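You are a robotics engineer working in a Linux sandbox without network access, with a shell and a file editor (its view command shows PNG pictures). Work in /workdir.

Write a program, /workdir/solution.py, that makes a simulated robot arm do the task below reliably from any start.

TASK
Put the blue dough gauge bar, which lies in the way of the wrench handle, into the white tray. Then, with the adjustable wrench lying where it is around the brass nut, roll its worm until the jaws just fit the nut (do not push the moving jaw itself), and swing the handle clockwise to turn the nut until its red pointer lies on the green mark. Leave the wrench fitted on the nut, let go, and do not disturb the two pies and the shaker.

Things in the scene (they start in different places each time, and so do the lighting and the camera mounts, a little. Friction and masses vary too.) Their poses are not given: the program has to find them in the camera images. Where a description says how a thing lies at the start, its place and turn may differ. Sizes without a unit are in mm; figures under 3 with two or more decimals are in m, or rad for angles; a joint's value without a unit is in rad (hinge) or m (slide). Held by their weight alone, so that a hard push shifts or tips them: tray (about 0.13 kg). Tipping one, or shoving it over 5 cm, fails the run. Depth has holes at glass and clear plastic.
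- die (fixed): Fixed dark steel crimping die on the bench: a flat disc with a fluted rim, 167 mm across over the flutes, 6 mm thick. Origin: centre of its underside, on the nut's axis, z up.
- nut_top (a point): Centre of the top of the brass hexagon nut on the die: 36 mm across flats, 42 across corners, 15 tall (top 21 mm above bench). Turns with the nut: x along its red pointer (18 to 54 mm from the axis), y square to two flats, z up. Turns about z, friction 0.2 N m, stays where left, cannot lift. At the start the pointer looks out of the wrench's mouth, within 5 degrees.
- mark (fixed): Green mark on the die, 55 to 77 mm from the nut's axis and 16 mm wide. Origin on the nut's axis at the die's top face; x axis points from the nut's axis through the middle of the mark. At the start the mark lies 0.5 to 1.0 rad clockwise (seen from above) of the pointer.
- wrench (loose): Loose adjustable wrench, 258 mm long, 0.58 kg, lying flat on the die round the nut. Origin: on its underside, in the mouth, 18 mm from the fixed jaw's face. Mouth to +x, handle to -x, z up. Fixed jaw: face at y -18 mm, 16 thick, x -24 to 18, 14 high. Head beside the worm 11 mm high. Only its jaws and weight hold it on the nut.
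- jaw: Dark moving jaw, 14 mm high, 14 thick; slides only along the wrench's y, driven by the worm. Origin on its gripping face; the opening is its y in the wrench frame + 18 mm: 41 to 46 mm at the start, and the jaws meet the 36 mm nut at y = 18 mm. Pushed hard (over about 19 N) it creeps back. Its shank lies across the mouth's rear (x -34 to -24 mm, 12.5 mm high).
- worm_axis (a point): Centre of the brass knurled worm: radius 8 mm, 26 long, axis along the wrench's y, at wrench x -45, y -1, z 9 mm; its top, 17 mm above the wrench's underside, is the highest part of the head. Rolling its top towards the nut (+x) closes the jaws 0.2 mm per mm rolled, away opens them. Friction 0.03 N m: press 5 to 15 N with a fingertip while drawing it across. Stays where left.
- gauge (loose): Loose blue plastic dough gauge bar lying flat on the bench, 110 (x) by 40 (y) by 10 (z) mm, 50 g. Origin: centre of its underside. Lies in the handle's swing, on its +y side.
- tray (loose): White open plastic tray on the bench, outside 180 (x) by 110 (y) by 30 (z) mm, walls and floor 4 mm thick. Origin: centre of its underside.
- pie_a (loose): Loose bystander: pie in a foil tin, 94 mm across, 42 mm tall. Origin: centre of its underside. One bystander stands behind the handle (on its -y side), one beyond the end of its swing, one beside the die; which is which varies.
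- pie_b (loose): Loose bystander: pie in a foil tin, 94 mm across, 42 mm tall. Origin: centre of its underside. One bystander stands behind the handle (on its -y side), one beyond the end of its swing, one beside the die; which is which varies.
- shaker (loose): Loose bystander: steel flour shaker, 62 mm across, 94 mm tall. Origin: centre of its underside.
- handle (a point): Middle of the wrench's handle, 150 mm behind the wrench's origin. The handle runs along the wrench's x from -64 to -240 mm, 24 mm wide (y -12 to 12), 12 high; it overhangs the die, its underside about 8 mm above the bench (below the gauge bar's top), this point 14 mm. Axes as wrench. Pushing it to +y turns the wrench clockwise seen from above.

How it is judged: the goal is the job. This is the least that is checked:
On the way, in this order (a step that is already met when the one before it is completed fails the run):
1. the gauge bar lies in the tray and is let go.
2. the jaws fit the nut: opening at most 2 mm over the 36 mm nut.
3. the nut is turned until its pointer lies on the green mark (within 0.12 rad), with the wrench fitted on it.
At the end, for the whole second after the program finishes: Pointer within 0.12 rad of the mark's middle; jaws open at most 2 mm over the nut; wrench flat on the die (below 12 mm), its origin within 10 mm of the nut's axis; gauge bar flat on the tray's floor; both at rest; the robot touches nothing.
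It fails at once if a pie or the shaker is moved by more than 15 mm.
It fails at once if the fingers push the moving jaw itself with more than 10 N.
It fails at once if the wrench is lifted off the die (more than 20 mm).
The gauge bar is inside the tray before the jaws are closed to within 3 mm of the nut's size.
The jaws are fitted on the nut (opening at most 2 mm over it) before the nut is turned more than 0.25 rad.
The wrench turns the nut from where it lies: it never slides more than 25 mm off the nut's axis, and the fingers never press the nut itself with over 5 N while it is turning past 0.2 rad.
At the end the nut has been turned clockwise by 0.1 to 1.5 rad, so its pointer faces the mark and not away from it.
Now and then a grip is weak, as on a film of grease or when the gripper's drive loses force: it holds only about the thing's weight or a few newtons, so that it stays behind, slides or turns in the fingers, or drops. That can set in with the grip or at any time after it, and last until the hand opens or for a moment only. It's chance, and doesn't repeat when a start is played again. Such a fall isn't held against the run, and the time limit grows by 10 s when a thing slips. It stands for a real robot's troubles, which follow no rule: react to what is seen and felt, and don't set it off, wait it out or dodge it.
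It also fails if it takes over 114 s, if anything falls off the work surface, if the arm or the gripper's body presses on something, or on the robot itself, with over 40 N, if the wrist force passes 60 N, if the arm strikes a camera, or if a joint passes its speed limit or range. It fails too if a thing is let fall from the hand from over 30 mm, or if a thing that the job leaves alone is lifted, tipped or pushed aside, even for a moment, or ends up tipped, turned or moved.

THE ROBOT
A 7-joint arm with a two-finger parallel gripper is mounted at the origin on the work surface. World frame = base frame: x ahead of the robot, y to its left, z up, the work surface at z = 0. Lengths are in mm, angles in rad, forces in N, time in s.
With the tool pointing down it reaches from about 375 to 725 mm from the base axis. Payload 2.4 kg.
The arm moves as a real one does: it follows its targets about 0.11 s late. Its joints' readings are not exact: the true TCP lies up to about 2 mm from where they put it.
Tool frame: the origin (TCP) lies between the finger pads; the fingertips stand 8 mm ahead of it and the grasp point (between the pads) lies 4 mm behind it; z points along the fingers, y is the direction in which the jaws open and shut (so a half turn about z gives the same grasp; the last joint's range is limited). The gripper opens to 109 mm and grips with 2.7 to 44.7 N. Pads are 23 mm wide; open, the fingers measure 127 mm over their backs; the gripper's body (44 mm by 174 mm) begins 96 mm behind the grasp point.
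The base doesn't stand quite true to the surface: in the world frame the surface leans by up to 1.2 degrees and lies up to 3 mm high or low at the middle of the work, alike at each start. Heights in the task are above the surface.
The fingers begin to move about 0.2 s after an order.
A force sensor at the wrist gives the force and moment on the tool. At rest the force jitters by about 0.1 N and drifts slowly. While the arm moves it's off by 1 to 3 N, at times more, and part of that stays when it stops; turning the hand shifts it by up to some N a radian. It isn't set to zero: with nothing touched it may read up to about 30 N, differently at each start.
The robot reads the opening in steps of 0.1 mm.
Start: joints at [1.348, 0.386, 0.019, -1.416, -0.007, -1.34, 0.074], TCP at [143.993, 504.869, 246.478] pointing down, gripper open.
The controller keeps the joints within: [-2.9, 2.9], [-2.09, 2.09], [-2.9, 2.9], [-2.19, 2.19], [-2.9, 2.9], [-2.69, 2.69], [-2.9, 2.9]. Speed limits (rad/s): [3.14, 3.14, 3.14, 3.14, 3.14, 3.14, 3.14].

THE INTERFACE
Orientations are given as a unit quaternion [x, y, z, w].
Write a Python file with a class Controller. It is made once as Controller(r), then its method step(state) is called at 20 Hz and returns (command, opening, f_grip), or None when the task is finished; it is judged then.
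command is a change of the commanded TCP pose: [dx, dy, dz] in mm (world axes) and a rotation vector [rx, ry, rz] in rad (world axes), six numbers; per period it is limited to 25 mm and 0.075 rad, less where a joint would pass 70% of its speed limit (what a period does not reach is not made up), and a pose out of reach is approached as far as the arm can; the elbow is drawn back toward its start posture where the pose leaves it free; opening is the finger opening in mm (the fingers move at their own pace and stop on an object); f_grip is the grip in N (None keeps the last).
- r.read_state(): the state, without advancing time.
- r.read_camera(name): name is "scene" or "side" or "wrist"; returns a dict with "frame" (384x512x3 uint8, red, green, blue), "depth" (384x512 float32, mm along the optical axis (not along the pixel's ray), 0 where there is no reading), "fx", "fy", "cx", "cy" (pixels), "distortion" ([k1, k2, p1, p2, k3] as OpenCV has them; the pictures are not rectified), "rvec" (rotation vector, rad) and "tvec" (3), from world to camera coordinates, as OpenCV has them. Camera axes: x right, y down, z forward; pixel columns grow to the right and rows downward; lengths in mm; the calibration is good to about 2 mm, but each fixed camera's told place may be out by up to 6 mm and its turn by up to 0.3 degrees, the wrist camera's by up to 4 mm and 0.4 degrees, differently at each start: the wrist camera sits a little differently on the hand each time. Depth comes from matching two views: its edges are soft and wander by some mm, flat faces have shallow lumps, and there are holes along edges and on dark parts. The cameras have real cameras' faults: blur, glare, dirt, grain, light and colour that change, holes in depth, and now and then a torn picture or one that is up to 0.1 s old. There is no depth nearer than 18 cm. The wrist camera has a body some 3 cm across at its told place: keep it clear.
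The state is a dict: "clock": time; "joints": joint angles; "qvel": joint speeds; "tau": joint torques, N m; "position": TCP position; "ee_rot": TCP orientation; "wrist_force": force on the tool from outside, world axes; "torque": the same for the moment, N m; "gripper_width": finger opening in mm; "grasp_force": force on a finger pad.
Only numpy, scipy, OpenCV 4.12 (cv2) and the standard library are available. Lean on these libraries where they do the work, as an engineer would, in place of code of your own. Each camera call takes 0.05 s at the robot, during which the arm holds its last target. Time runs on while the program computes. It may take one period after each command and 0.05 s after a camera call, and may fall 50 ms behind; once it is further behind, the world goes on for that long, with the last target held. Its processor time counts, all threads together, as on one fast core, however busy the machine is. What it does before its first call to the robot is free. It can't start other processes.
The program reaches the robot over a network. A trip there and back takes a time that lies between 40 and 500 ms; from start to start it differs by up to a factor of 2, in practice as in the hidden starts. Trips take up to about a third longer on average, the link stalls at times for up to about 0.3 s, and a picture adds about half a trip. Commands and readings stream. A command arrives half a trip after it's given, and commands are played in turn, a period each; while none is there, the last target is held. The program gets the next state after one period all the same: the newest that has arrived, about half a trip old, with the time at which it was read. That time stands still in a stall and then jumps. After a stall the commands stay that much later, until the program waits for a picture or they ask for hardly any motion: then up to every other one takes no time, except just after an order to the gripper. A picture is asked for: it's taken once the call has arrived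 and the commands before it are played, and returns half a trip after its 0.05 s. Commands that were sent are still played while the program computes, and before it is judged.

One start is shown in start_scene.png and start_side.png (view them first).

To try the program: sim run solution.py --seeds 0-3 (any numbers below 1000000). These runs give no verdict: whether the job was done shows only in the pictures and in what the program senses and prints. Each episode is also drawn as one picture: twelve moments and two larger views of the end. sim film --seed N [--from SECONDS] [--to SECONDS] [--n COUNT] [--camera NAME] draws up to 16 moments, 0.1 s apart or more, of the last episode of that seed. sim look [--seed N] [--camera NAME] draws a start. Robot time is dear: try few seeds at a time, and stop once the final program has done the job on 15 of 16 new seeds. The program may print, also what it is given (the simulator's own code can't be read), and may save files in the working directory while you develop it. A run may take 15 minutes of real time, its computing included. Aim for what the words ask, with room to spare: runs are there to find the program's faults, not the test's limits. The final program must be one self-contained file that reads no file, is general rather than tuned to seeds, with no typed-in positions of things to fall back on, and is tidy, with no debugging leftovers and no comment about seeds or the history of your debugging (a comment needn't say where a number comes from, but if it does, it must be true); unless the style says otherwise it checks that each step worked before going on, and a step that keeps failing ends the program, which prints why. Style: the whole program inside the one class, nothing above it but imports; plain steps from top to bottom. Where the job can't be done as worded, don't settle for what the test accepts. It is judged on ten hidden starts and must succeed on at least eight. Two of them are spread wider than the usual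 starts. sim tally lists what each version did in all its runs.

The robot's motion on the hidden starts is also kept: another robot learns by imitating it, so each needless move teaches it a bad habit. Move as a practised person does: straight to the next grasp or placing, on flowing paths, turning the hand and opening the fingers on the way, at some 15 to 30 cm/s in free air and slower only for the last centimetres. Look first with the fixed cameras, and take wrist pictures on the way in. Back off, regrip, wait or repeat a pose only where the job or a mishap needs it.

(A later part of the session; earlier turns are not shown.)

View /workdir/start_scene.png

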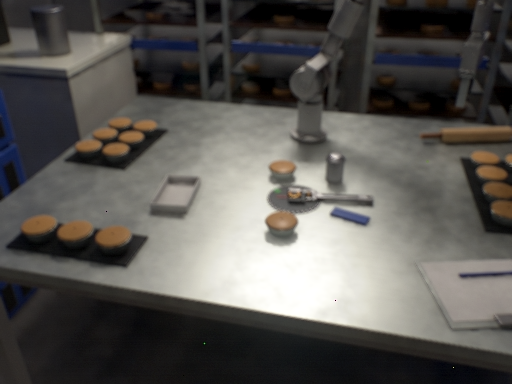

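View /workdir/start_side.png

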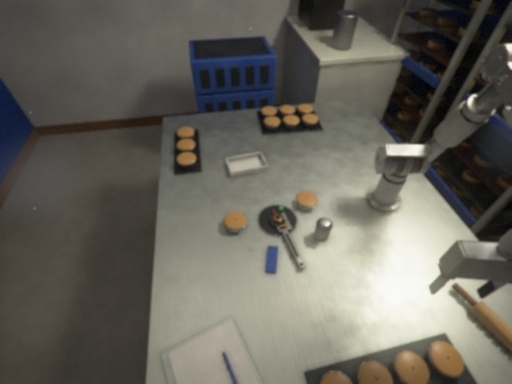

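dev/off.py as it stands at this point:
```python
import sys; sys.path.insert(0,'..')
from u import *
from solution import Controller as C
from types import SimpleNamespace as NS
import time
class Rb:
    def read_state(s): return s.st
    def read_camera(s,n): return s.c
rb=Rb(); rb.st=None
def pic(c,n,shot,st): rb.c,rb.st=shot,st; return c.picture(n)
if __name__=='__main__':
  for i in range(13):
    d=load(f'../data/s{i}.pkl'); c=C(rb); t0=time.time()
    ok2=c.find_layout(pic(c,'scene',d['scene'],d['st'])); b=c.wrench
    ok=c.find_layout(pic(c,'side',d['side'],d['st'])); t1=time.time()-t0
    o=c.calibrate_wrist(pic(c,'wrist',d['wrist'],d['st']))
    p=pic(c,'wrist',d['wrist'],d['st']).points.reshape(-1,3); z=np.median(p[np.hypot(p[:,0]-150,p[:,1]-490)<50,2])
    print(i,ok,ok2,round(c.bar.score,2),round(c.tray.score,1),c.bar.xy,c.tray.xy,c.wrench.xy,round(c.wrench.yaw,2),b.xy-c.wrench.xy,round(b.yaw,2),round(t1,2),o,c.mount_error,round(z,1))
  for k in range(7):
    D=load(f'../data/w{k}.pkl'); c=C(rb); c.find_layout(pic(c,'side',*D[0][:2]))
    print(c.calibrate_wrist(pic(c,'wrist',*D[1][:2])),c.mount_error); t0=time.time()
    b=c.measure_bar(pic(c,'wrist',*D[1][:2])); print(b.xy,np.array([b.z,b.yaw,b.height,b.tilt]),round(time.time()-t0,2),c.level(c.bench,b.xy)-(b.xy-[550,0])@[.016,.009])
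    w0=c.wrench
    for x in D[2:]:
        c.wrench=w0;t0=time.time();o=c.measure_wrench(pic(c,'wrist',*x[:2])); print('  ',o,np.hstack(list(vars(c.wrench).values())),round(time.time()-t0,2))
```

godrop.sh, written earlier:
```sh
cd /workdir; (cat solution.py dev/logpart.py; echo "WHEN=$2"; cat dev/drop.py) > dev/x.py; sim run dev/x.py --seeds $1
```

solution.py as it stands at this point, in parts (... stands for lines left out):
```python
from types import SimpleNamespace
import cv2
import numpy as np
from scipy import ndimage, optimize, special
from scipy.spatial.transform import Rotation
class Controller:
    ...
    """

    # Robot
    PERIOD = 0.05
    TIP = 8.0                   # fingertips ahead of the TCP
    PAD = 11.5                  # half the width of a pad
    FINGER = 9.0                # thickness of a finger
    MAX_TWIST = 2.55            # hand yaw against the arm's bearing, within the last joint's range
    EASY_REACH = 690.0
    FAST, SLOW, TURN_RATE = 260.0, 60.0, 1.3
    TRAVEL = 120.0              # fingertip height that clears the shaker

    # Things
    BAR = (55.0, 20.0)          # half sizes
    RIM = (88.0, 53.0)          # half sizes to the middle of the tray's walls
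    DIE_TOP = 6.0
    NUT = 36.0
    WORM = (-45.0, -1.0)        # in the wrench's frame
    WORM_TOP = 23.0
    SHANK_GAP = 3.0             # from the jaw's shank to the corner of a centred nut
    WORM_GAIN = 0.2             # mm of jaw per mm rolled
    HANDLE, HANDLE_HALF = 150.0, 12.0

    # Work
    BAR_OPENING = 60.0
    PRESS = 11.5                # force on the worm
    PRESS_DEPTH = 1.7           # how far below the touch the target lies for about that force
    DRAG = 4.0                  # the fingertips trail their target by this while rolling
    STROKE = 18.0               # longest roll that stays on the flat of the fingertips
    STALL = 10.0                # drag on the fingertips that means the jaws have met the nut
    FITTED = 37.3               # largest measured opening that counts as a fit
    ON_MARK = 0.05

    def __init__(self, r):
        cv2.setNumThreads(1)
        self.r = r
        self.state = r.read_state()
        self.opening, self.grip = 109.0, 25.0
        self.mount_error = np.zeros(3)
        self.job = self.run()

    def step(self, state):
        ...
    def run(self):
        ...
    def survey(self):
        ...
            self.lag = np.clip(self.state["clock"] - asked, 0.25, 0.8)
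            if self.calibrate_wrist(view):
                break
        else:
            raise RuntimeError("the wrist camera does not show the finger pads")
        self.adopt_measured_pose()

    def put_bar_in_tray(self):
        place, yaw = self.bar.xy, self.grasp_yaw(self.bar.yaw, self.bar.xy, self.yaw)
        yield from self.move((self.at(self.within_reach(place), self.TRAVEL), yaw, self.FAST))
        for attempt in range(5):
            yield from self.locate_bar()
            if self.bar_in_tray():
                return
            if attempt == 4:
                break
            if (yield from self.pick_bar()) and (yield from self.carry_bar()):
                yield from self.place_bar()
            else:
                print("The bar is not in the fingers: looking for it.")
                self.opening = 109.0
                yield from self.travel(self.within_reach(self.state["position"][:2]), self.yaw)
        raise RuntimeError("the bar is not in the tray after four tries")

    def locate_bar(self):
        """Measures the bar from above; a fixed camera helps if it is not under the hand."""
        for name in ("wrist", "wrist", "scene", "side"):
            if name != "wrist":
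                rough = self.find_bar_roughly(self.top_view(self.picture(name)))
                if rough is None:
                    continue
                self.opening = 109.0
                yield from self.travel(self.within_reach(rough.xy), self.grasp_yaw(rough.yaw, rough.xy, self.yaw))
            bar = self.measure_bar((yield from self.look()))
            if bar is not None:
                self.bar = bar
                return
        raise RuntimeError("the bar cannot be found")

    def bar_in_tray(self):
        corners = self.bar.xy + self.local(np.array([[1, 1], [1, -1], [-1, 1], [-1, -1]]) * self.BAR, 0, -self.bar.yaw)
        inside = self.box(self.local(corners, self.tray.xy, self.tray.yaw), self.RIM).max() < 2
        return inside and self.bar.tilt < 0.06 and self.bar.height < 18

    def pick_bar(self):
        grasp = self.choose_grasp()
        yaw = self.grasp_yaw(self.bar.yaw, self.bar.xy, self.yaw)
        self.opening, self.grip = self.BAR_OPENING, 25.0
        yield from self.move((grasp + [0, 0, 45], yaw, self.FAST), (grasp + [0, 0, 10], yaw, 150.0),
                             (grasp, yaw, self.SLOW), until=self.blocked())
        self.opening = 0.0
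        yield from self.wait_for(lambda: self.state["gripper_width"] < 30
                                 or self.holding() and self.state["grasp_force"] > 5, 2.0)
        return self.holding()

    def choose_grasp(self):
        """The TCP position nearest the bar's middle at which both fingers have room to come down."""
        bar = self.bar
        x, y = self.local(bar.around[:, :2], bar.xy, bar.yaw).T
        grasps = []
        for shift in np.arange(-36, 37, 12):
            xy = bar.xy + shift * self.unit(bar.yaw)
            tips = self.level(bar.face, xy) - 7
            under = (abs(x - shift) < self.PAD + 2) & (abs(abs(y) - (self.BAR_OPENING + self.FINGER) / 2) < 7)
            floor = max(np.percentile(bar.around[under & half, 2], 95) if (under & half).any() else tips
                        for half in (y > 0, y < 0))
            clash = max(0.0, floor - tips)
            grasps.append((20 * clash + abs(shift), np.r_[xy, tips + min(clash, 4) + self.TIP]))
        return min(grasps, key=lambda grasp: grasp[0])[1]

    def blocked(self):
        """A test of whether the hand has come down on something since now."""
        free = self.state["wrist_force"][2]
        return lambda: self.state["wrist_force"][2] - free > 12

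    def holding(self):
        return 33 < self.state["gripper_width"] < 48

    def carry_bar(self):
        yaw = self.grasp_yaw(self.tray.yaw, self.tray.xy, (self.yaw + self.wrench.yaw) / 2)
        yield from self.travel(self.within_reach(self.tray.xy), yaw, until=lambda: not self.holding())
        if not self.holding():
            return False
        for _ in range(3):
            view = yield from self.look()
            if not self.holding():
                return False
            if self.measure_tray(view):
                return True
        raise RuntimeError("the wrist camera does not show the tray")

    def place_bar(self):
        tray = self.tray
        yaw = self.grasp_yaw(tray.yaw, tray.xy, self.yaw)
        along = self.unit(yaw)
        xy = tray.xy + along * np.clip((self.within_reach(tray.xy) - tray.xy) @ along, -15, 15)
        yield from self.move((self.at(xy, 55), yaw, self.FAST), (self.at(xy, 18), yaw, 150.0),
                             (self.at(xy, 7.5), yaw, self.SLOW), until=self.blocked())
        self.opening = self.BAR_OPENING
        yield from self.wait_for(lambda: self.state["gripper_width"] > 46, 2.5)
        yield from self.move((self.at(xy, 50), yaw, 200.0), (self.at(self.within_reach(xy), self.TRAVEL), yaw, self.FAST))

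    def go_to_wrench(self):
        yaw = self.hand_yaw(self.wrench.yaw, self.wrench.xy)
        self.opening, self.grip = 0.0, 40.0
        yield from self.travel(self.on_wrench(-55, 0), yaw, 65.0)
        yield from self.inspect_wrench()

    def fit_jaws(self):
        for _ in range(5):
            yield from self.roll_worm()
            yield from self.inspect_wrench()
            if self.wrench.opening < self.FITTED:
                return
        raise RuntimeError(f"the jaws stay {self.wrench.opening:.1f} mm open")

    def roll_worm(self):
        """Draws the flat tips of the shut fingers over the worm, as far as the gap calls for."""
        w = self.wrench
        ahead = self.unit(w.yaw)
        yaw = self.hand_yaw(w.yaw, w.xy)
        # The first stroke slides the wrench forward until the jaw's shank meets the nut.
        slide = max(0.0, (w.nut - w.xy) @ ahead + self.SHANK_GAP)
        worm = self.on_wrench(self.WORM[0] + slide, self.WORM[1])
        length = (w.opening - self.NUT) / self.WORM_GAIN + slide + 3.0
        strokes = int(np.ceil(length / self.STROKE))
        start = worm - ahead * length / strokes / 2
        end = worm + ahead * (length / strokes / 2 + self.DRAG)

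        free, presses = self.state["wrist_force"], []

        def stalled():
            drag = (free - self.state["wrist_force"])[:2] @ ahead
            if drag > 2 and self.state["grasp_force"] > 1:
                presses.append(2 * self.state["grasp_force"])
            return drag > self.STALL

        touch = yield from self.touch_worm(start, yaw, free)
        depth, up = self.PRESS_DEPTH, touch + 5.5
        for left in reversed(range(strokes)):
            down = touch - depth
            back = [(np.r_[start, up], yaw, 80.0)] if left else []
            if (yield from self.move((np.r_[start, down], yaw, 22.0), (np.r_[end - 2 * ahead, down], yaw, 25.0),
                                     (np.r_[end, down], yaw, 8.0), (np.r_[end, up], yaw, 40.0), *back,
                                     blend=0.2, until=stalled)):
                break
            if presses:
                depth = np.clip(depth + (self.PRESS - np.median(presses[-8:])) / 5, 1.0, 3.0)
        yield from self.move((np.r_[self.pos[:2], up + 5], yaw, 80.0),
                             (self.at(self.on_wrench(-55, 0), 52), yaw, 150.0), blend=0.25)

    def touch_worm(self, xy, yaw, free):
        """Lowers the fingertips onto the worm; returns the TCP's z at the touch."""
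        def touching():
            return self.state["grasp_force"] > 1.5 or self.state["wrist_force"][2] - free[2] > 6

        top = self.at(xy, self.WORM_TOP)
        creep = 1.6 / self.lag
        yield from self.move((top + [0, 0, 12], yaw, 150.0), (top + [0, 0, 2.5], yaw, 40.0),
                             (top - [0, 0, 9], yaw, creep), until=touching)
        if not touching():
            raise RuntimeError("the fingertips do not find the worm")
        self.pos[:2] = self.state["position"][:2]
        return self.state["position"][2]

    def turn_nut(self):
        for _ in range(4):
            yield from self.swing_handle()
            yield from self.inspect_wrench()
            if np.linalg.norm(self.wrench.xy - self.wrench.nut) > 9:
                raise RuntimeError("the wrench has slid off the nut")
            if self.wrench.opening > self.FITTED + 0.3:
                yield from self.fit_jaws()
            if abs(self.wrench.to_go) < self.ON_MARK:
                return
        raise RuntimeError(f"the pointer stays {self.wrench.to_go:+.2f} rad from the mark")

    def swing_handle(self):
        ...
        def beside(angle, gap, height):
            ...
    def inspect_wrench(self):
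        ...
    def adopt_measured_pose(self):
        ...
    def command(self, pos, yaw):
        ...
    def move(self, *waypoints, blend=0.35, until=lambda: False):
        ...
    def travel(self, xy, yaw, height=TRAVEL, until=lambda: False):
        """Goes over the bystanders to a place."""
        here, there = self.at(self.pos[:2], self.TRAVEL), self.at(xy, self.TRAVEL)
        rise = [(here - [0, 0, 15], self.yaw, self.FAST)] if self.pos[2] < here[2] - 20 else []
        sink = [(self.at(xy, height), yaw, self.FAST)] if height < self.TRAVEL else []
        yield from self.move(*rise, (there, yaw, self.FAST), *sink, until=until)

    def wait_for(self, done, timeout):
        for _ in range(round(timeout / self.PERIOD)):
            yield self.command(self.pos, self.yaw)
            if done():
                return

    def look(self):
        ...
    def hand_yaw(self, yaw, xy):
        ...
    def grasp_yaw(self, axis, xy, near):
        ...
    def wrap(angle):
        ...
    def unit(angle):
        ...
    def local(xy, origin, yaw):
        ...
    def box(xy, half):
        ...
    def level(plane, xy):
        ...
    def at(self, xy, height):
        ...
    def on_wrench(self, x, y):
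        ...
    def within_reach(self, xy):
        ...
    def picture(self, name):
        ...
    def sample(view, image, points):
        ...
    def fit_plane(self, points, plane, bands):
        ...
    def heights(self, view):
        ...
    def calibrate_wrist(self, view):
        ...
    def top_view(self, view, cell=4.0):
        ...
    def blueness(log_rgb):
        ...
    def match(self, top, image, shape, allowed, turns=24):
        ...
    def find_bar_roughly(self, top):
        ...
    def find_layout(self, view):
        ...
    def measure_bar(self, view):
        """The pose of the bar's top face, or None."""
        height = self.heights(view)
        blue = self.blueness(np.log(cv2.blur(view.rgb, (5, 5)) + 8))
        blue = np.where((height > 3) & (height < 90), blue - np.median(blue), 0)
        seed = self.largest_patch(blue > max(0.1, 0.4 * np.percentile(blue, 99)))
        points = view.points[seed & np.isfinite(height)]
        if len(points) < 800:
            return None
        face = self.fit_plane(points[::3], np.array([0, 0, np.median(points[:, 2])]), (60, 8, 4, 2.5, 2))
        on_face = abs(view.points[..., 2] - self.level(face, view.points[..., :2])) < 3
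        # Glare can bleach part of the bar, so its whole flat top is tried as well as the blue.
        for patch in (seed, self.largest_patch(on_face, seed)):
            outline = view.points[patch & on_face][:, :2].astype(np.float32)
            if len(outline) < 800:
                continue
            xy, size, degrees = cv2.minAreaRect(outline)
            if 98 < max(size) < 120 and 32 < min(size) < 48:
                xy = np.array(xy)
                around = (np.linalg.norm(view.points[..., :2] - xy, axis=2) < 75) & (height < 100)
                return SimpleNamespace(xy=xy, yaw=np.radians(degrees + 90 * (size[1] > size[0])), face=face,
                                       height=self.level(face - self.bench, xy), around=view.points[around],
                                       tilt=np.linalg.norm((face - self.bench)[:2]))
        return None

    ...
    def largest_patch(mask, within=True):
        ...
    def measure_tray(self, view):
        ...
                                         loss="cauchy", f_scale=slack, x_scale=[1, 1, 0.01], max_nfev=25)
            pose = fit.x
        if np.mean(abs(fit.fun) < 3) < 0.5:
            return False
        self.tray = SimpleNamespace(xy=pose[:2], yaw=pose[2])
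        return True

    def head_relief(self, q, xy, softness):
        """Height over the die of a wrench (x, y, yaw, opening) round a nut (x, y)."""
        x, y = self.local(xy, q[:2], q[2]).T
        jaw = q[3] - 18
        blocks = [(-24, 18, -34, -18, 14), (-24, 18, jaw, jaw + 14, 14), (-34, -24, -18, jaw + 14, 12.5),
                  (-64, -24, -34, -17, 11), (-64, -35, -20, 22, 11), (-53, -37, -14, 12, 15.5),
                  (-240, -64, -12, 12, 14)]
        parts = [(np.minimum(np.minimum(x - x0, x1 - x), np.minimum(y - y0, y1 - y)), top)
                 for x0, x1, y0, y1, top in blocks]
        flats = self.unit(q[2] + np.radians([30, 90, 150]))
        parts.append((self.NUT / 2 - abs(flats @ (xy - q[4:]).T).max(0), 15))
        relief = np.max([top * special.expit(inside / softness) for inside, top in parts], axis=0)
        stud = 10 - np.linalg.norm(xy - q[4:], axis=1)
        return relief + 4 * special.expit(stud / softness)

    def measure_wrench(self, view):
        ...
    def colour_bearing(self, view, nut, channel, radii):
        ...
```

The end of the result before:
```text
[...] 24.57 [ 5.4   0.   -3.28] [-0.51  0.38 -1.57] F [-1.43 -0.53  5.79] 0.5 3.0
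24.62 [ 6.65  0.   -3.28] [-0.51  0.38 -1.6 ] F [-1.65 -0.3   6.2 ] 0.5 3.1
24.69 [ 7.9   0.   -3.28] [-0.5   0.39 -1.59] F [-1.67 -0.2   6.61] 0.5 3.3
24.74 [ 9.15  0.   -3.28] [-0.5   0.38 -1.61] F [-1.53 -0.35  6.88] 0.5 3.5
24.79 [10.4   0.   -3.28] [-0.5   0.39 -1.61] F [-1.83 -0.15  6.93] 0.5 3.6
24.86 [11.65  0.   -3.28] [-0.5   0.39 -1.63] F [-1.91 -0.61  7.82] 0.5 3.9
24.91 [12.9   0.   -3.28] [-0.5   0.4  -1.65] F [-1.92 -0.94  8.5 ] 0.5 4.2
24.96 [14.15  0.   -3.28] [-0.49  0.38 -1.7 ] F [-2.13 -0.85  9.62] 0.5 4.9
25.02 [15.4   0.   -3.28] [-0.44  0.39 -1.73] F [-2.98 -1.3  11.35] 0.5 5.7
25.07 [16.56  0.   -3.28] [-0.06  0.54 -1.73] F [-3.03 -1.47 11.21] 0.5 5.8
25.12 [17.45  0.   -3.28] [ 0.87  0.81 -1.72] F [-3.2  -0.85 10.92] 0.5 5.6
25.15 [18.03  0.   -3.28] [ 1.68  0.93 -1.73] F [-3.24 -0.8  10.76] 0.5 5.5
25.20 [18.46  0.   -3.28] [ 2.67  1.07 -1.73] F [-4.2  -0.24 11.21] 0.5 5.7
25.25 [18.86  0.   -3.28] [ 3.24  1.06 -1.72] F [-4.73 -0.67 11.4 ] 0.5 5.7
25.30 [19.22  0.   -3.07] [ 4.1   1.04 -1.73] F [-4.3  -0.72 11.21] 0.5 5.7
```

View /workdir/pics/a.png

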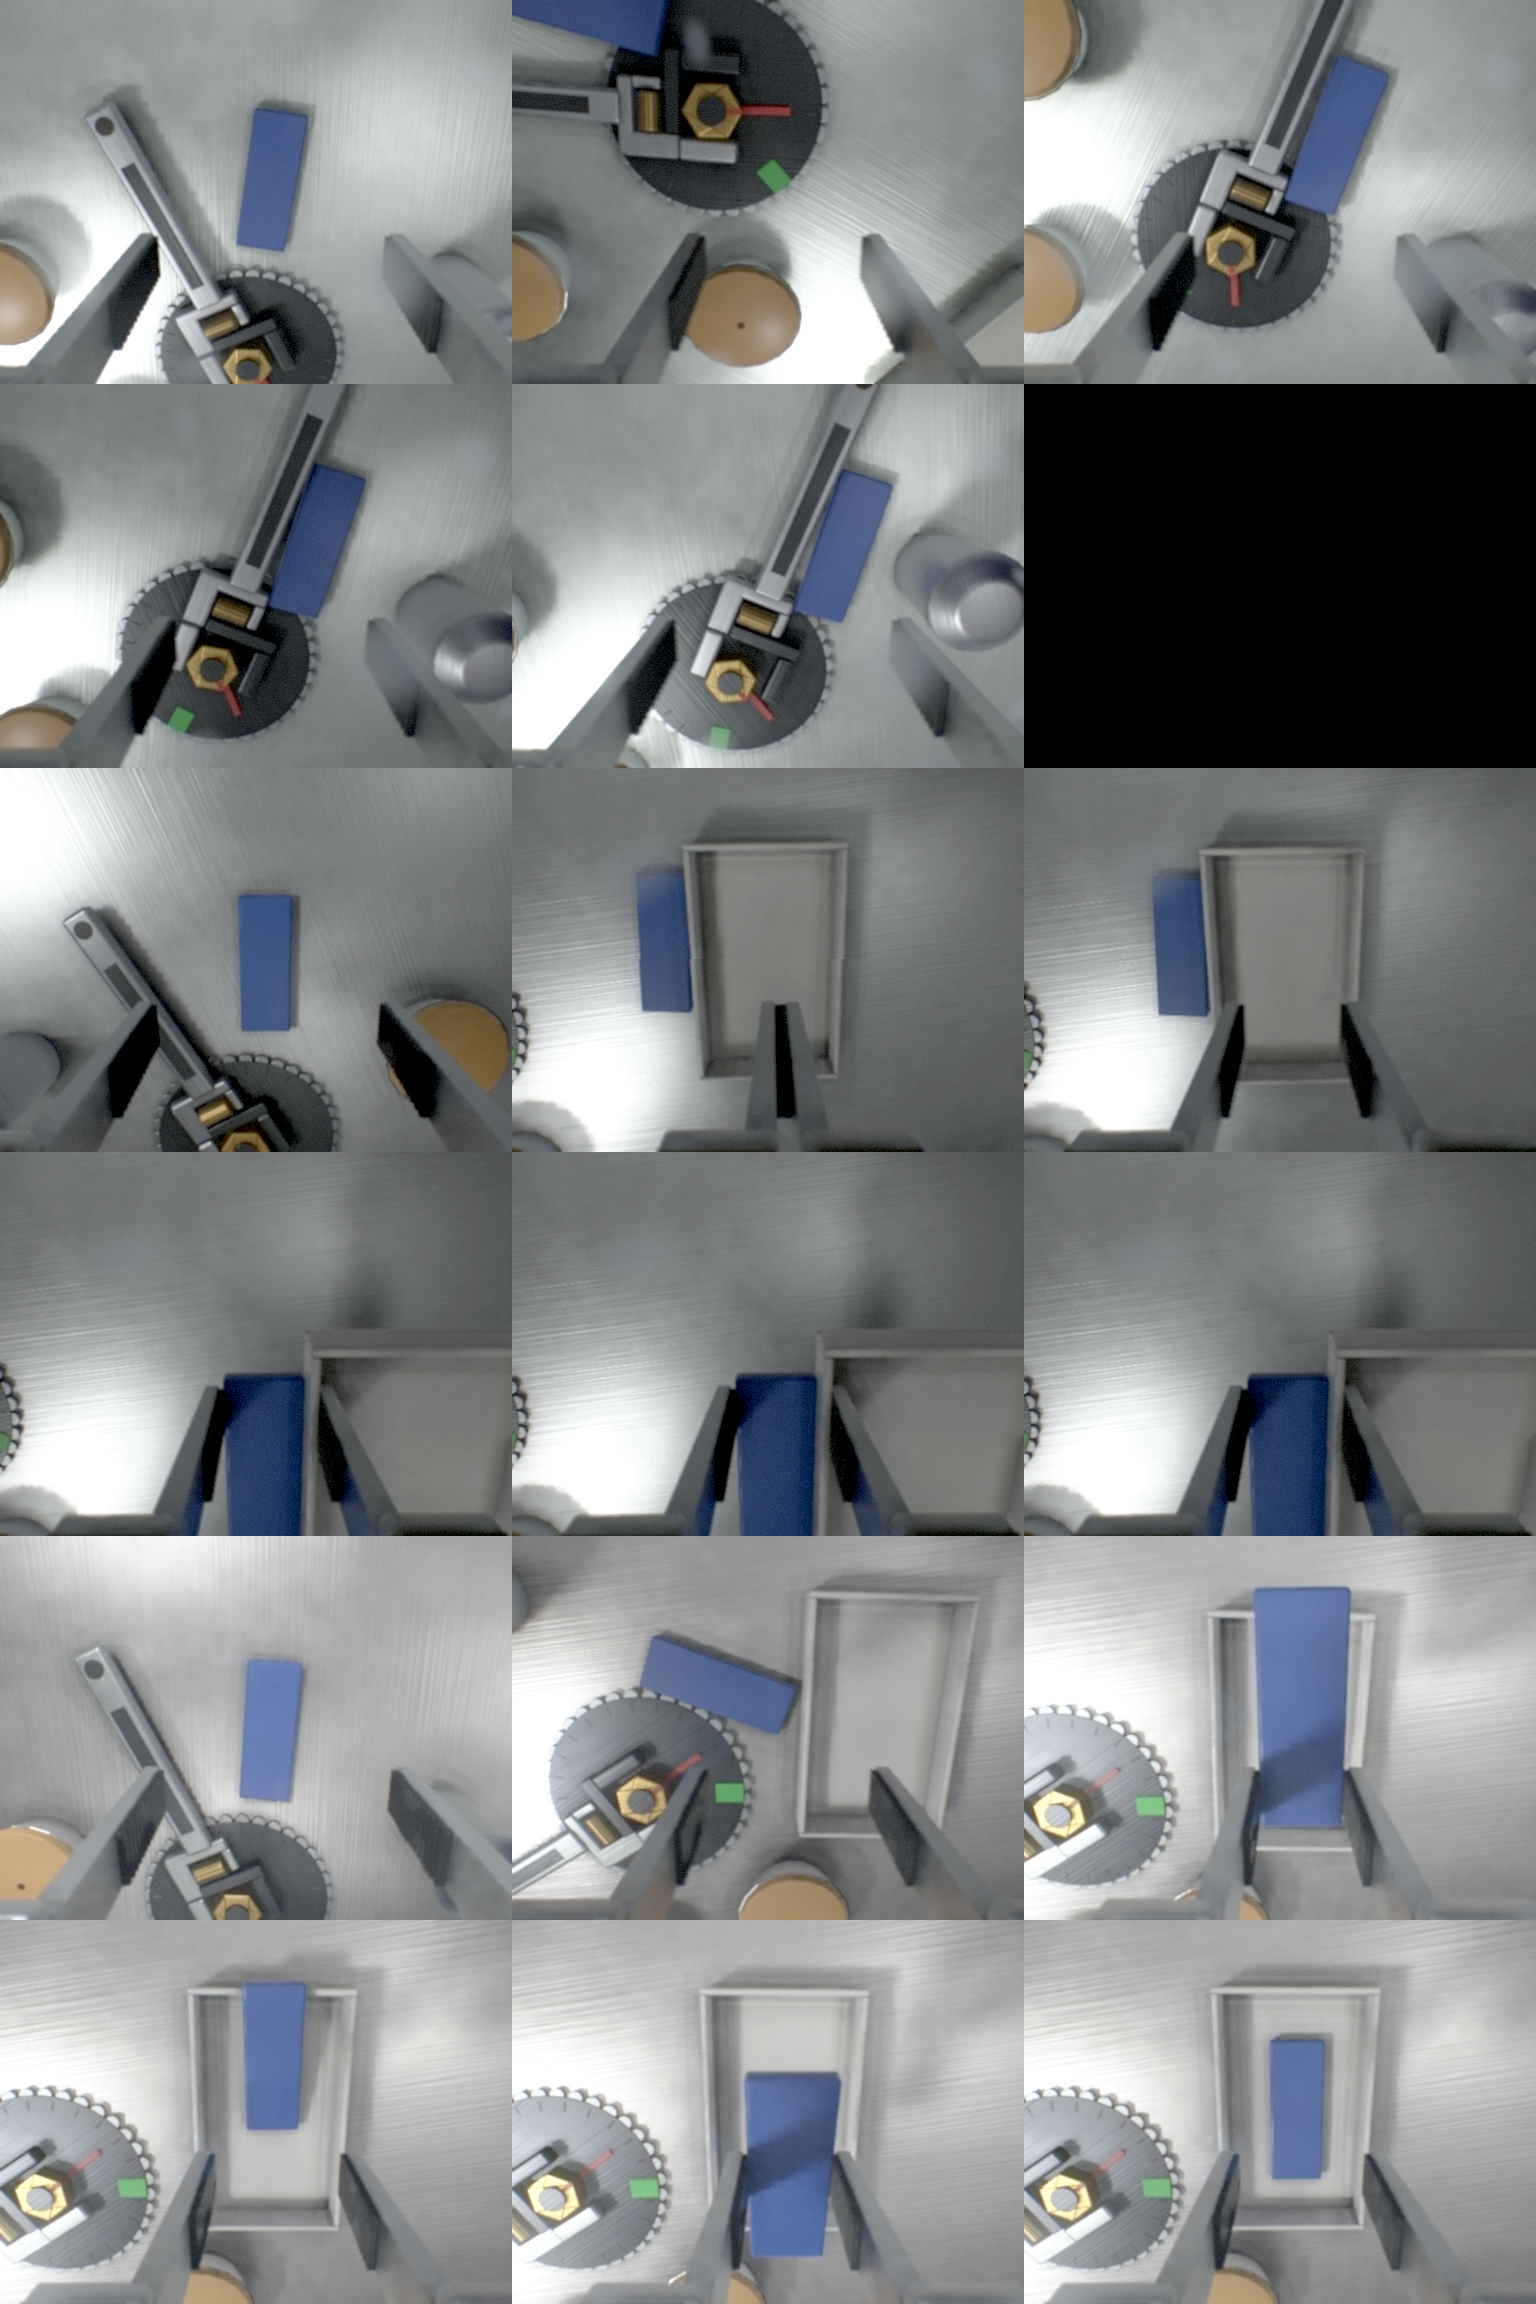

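```bash
cd /workdir; python3 - <<'E'
s=open('solution.py').read()
def rep(a,b):
    global s
    assert s.count(a)==1,a
    s=s.replace(a,b)
a=s.index("    def put_bar_in_tray(self):"); b=s.index("    def go_to_wrench(self):")
s=s[:a]+'''    def put_bar_in_tray(self):
        yield from self.go_over(self.bar)
        yield from self.locate_bar()
        for _ in range(6):
            clash, shift = self.best_grasp(self.bar.around)
            if clash > self.MAX_CLASH:
                print("No room for the fingers beside the bar: sliding it clear.")
                yield from self.slide_bar_clear()
            elif (yield from self.pick_bar(shift, clash)) and (yield from self.carry_bar()):
                yield from self.place_bar()
            else:
                print("The bar is not in the fingers: looking for it.")
                yield from self.let_go(self.state["position"][:2])
            yield from self.locate_bar()
            if self.bar_in_tray():
                return
        raise RuntimeError("the bar is not in the tray after six tries")

    def go_over(self, bar):
        self.opening = self.OPEN
        yield from self.travel(self.within_reach(bar.xy), self.grasp_yaw(bar.yaw, bar.xy, self.yaw))

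    def locate_bar(self):
        """Measures the bar from straight above it; a fixed camera helps if it is out of sight."""
        helpers = ["scene", "side", "scene"]
        for _ in range(6):
            bar = self.measure_bar((yield from self.look()))
            if bar is not None:
                self.bar = bar
                if self.bar_in_tray() or (self.opening == self.OPEN and abs(np.sin(bar.yaw - self.yaw)) < 0.5
                                          and np.linalg.norm(self.within_reach(bar.xy) - self.pos[:2]) < 40):
                    return
            elif helpers:
                bar = self.find_bar_roughly(self.top_view(self.picture(helpers.pop(0))))
            if bar is not None:
                yield from self.go_over(bar)
        raise RuntimeError("the bar cannot be found")

    def bar_in_tray(self):
        inside = self.box(self.local(self.bar.xy, self.tray.xy, self.tray.yaw), self.RIM) < 0
        return inside and self.bar.tilt < 0.05 and 12 < self.bar.height < 17

    def best_grasp(self, around):
        """(clash, shift): the place along the bar, near its middle, with most room for the fingers.

        The clash is how far something beside the bar stands above where the fingertips belong.
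        """
        bar = self.bar
        x, y = abs(self.local(around[:, :2], bar.xy, bar.yaw) * [0, 1] + 0).T
        x = self.local(around[:, :2], bar.xy, bar.yaw)[:, 0]
        grasps = []
        for shift in np.arange(-30, 31, 10):
            tips = self.level(bar.face, bar.xy + shift * self.unit(bar.yaw)) - self.BITE
            swept = (abs(x - shift) < self.PAD + 2) & (y < self.BAR_OPENING / 2 + self.FINGER + 3)
            tallest = np.sort(np.r_[around[swept, 2] - tips, np.zeros(20)])[-20]
            grasps.append((tallest, shift))
        return min(grasps, key=lambda grasp: 20 * grasp[0] + abs(grasp[1]))

    def slide_bar_clear(self):
        """Draws the bar, with shut fingertips on its top, to where it can be gripped."""
        bar = self.bar
        solid = bar.around[bar.around[:, 2] - self.level(bar.face, bar.around[:, :2]) > -self.BITE, :2]
        solid = self.local(solid, bar.xy, bar.yaw)
        options = []
        for way in self.unit(bar.yaw + np.arange(12) * np.pi / 6):
            for length in (12, 24, 36, 48, 60):
                if np.sum(self.box(solid - self.local(length * way, 0, bar.yaw), self.BAR) < 0) > 30:
                    break
                # Things are taken to be a little larger, for the bar may turn as it slides.
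                clash, shift = self.best_grasp(bar.around - np.r_[(length - 8) * way, 0])
                options.append((20 * clash + abs(shift) + length / 2, length * way))
        if not options:
            raise RuntimeError("the bar is wedged in")
        slide = min(options, key=lambda option: option[0])[1]
        yaw = self.grasp_yaw(bar.yaw, bar.xy, self.yaw)
        self.opening, self.grip = 0.0, 40.0
        down = (yield from self.touch(np.r_[bar.xy, self.level(bar.face, bar.xy) + self.TIP], yaw)) - 1.0
        end = bar.xy + slide * (1 + self.DRAG / np.linalg.norm(slide))
        yield from self.move((np.r_[end, down + (self.bench[:2] @ slide)], yaw, 30.0))
        yield from self.let_go(end, opening=0.0)

    def pick_bar(self, shift, clash):
        bar = self.bar
        xy = bar.xy + shift * self.unit(bar.yaw)
        grasp = np.r_[xy, self.level(bar.face, xy) - self.BITE + clash + self.TIP]
        yaw = self.grasp_yaw(bar.yaw, xy, self.yaw)
        self.opening, self.grip = self.BAR_OPENING, 25.0
        if (yield from self.move((grasp + [0, 0, 55], yaw, self.FAST), (grasp + [0, 0, 10], yaw, 150.0),
                                 (grasp, yaw, self.SLOW), until=self.blocked())):
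            return False
        self.opening = 0.0
        yield from self.wait_for(lambda: self.state["gripper_width"] < 30
                                 or self.holding() and self.state["grasp_force"] > 5, 1.5)
        return self.holding()

    def holding(self):
        return abs(self.state["gripper_width"] - 2 * self.BAR[1]) < 2.5

    def blocked(self):
        """A test of whether the hand has come down on something since now."""
        free = self.state["wrist_force"][2]
        return lambda: self.state["wrist_force"][2] - free > 12

    def let_go(self, xy, opening=BAR_OPENING):
        """Rises clear with the fingers this far apart, then opens them wide on the way to a place."""
        self.opening = opening
        if self.pos[2] < self.at(self.pos[:2], 70)[2]:
            yield from self.wait_for(lambda: self.state["gripper_width"] > opening - 12, 1.5)
            yield from self.move((self.at(self.pos[:2], self.TRAVEL - 15), self.yaw, self.FAST))
        self.opening = self.OPEN
        yield from self.travel(self.within_reach(xy), self.yaw)
        yield from self.wait_for(lambda: self.state["gripper_width"] > self.OPEN - 30, 1.5)

    def carry_bar(self):
        yaw = self.grasp_yaw(self.tray.yaw, self.tray.xy, (self.yaw + self.wrench.yaw) / 2)
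        if (yield from self.travel(self.within_reach(self.tray.xy), yaw, until=lambda: not self.holding())):
            return False
        for _ in range(3):
            view = yield from self.look()
            if not self.holding():
                return False
            if self.measure_tray(view):
                self.overhang = self.measure_overhang(view)
                return True
        raise RuntimeError("the wrist camera does not show the tray")

    def place_bar(self):
        tray = self.tray
        yaw = self.grasp_yaw(tray.yaw, tray.xy, self.yaw)
        along = self.unit(yaw)
        xy = tray.xy - along * self.overhang
        xy += along * np.clip((self.within_reach(xy) - xy) @ along, -12, 12)
        yield from self.move((self.at(xy, 55), yaw, self.FAST), (self.at(xy, 18), yaw, 150.0),
                             (self.at(xy, 7.5), yaw, self.SLOW), until=self.blocked())
        self.opening = self.BAR_OPENING
        yield from self.wait_for(lambda: self.state["gripper_width"] > 46, 2.5)
        yield from self.move((self.at(xy, 50), yaw, 200.0),
                             (self.at(self.within_reach(xy), self.TRAVEL), yaw, self.FAST))

'''+s[b:]
rep('''        x, y = abs(self.local(around[:, :2], bar.xy, bar.yaw) * [0, 1] + 0).T
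        x = self.local(around[:, :2], bar.xy, bar.yaw)[:, 0]
''','''        x, y = self.local(around[:, :2], bar.xy, bar.yaw).T
''')
rep("(y < self.BAR_OPENING / 2","(abs(y) < self.BAR_OPENING / 2")
rep("# Things are taken to be a little larger, for the bar may turn as it slides.","# The room is judged a little short of the end, in case the bar lags behind.")
a=s.index("    def touch_worm("); b=s.index("    def turn_nut(self):")
s=s[:a]+s[b:]
rep("self.touch_worm(start, yaw, free)","self.touch(self.at(start, self.WORM_TOP), yaw)")
rep('''    def wait_for(self, done''','''    def touch(self, expected, yaw):
        """Lowers the shut fingertips onto a surface expected at this TCP position; returns the true z."""
        free = self.state["wrist_force"][2]

        def touching():
            return self.state["grasp_force"] > 1.5 or self.state["wrist_force"][2] - free > 6

        creep = 1.6 / self.lag
        if not (yield from self.move((expected + [0, 0, 12], yaw, 150.0), (expected + [0, 0, 2.5], yaw, 40.0),
                                     (expected - [0, 0, 9], yaw, creep), until=touching)):
            raise RuntimeError("the fingertips touch nothing where the camera shows a surface")
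        self.pos[:2] = self.state["position"][:2]
        return self.state["position"][2]

    def wait_for(self, done''')
rep('''    BAR_OPENING = 60.0
''','''    BAR_OPENING = 60.0
    BITE = 7.0                  # fingertips below the top of the bar when gripping it
    MAX_CLASH = 2.0             # how much of the bite may be given up to something beside the bar
''')
rep('''    MAX_TWIST =''','''    OPEN = 109.0
    MAX_TWIST =''')
rep("self.opening, self.grip = 109.0, 25.0","self.opening, self.grip = self.OPEN, 25.0")
rep('''if 98 < max(size) < 120 and 32 < min(size) < 48:
                xy = np.array(xy)
                around = (np.linalg.norm(view.points[..., :2] - xy, axis=2) < 75) & (height < 100)
                return SimpleNamespace(xy=xy, yaw=np.radians(degrees + 90 * (size[1] > size[0])), face=face,
                                       height=self.level(face - self.bench, xy), around=view.points[around],
''','''if 95 < max(size) < 120 and 28 < min(size) < 48:
                xy, yaw = np.array(xy), np.radians(degrees + 90 * (size[1] > size[0]))
                outside = self.box(self.local(view.points[..., :2], xy, yaw), self.BAR)
                above = view.points[..., 2] - self.level(face, view.points[..., :2])
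                around = (outside < 85) & (height < 100) & ((outside > 4) | (above > 4))
                return SimpleNamespace(xy=xy, yaw=yaw, face=face, around=view.points[around],
                                       height=self.level(face - self.bench, xy),
''')
rep('''"""The pose of the bar's top face, or None."""''','''"""The pose of the bar's top face and the points of what lies around it, or None."""''')
rep('''    def head_relief(''','''    def measure_overhang(self, view):
        """How far the middle of the held bar lies ahead of the fingers, from where its blue ends."""
        ahead = np.arange(14.0, 105.0)
        strip = np.dstack(np.broadcast_arrays(ahead, np.arange(-12.0, 13.0, 2)[:, None], self.TIP - self.BITE))
        tool = Rotation.from_quat(self.state["ee_rot"]).as_matrix()
        rgb = self.sample(view, view.rgb, strip @ tool.T + self.state["position"]).mean(0)
        blue = self.blueness(np.log(rgb + 8))
        return ahead[3 + np.argmax(blue[:-6] - blue[6:])] - self.BAR[0]

    def head_relief(''')
open('solution.py','w').write(s)
s=open('dev/logpart.py').read()
s=s.replace("touch_worm","touch")+'''    def measure_overhang(s,v):
        o=Base.measure_overhang(s,v); s.say('overhang',o); return o
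    def pick_bar(s,*a):
        s.say('pick',*a); return (yield from Base.pick_bar(s,*a))
'''
open('dev/logpart.py','w').write(s)
E
cd dev; python3 - <<'E'
from off import *
import glob
for f in sorted(glob.glob('../data/r*.pkl')):
    L=load(f); c=C(rb); S=L['shots']; c.find_layout(pic(c,*S[0])); c.calibrate_wrist(pic(c,*S[1])); out=[]
    for x in S[2:]:
        w=x[2]['gripper_width']; v=pic(c,*x)
        if x[0]!='wrist': continue
        if w>100:
            b=c.measure_bar(v)
            if b: c.bar=b; out.append(('grasp',np.round(c.best_grasp(b.around),1).tolist()))
        elif 38<w<42: out.append(('over',float(c.measure_overhang(v))))
    g=[t[0]['grasp_force'] for t in L['trace'] if 39<t[0]['gripper_width']<40.2]
    print(f[-12:],out,np.percentile(g,[5,50]) if g else '')
E
cd ..; bash dev/godrop.sh 8-8 [14]; bash dev/godrop.sh 10-10 [33]
```

```text
25743052.pkl [('grasp', [0.0, 0.0]), ('over', -1.0)] [24.99 25.  ]
29188985.pkl [('grasp', [0.0, 0.0])] [24.99 25.  ]
29269017.pkl [('grasp', [0.0, 0.0]), ('over', 3.0)] [25. 25.]
45631902.pkl [('grasp', [0.0, 0.0]), ('over', 0.0)] [25. 25.]
46910987.pkl [('grasp', [0.0, 0.0]), ('over', 0.0)] [25. 25.]
48406856.pkl [('grasp', [0.0, 0.0]), ('grasp', [12.4, -30.0]), ('grasp', [14.9, 0.0]), ('grasp', [16.7, 30.0])] [10.74 24.99]
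55377982.pkl [('grasp', [0.0, 0.0]), ('over', 0.0)] [25. 25.]
60706080.pkl [('grasp', [0.0, 0.0]), ('grasp', [3.2, -30.0]), ('over', 37.0), ('over', -6.0)] [24.96 24.98]
66888093.pkl [('grasp', [0.0, 0.0]), ('over', -1.0)] [25. 25.]
78058975.pkl [('grasp', [0.0, 0.0]), ('grasp', [0.0, 0.0]), ('over', 0.0)] [ 1.71 25.  ]
92813787.pkl [('grasp', [0.0, 0.0]), ('over', -1.0)] [25. 25.]
seed 8: ran (36.06 s, 0.57 s of it while the program computed)
  peaks (forces smoothed over 0.04 s; joint_speed as a share of its limit): {'wrist_N': 15.98, 'joint_speed': 0.38}
  printed:
    0.9 cal True [1.6, 1.4, 1.1] lag 0.4
    4.5 bar {'xy': [655.6, 139.0], 'yaw': 1.435, 'height': 9.758, 'tilt': 0.004}
    4.5 pick 0 0.0
    6.8 DROP 14 [646.8, 99.2, 117.3]
    The bar is not in the fingers: looking for it.
    9.9 bar {'xy': [656.3, 76.8], 'yaw': 1.747, 'height': 14.343, 'tilt': 0.069}
    11.7 bar {'xy': [655.0, 83.8], 'yaw': 1.749, 'height': 13.958, 'tilt': 0.069}
    11.7 pick 0 0.0
    16.3 tray True {'xy': [553.0, -331.6], 'yaw': 2.936} [5.0, 16.4] w 39.675
    16.3 overhang 1.0
    19.3 bar {'xy': [555.9, -333.8], 'yaw': 2.942, 'height': 13.799, 'tilt': 0.001}
    22.0 wrench True {'xy': [634.3, -20.0], 'yaw': -1.119, 'opening': 45.166, 'nut': [636.5, -18.7], 'mark': 4.37, 'to_go': -0.838}
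    23.6 touch h 23.085 cmd -1.054 true 23.512
    30.1 wrench True {'xy': [637.2, -21.6], 'yaw': -1.114, 'opening': 36.974, 'nut': [636.3, -19.1], 'mark': 4.37, 'to_go': -0.85}
    34.5 wrench True {'xy': [634.9, -20.5], 'yaw': -1.948, 'opening': 36.924, 'nut': [636.1, -18.4], 'mark': 4.373, 'to_go': -0.015}
    Done: jaws 36.9 mm, pointer -0.015 rad from the mark.
    log 48406856
    rmax 684 rmin 494 q4 -1.64 -1.11 q7 -1.5 2.16
seed 8 drawn, picture: /workdir/pics/film_35_8.png
1 run
seed 10: ran (41.48 s, 0.68 s of it while the program computed)
  peaks (forces smoothed over 0.04 s; joint_speed as a share of its limit): {'wrist_N': 15.46, 'joint_speed': 0.43}
  printed:
    0.8 cal True [3.0, 2.4, -1.3] lag 0.358
    4.3 bar {'xy': [635.5, 128.4], 'yaw': 1.189, 'height': 9.705, 'tilt': 0.001}
    4.3 pick 0 0.0
    7.7 DROP 33 [596.6, -156.6, 123.1]
    The bar is not in the fingers: looking for it.
    11.0 bar {'xy': [599.1, -225.0], 'yaw': 2.968, 'height': 9.918, 'tilt': 0.006}
    12.3 bar {'xy': [598.4, -224.6], 'yaw': 2.954, 'height': 9.763, 'tilt': 0.005}
    No room for the fingers beside the bar: sliding it clear.
    14.7 touch h 9.414 cmd -2.534 true 10.667
    18.9 bar {'xy': [620.8, -197.5], 'yaw': 2.969, 'height': 9.674, 'tilt': 0.004}
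    18.9 pick 0 0.0
    22.4 tray True {'xy': [574.9, -302.0], 'yaw': 3.024} [-1.1, 6.0] w 39.675
    22.4 overhang 2.0
    25.4 bar {'xy': [571.2, -304.7], 'yaw': 3.017, 'height': 13.784, 'tilt': 0.002}
    27.9 wrench True {'xy': [557.2, -17.0], 'yaw': -1.429, 'opening': 42.578, 'nut': [558.4, -15.4], 'mark': 4.212, 'to_go': -0.648}
    29.9 touch h 22.287 cmd -2.5 true 23.446
    35.8 wrench True {'xy': [559.1, -18.5], 'yaw': -1.438, 'opening': 36.313, 'nut': [558.7, -15.4], 'mark': 4.21, 'to_go': -0.645}
    40.0 wrench True {'xy': [557.4, -18.3], 'yaw': -2.095, 'opening': 36.043, 'nut': [558.9, -15.8], 'mark': 4.205, 'to_go': 0.018}
    Done: jaws 36.0 mm, pointer +0.018 rad from the mark.
    log 29188985
    rmax 657 rmin 491 q4 -1.73 -1.12 q7 -0.94 2.31
seed 10 drawn, picture: /workdir/pics/film_36_10.png
1 run
```

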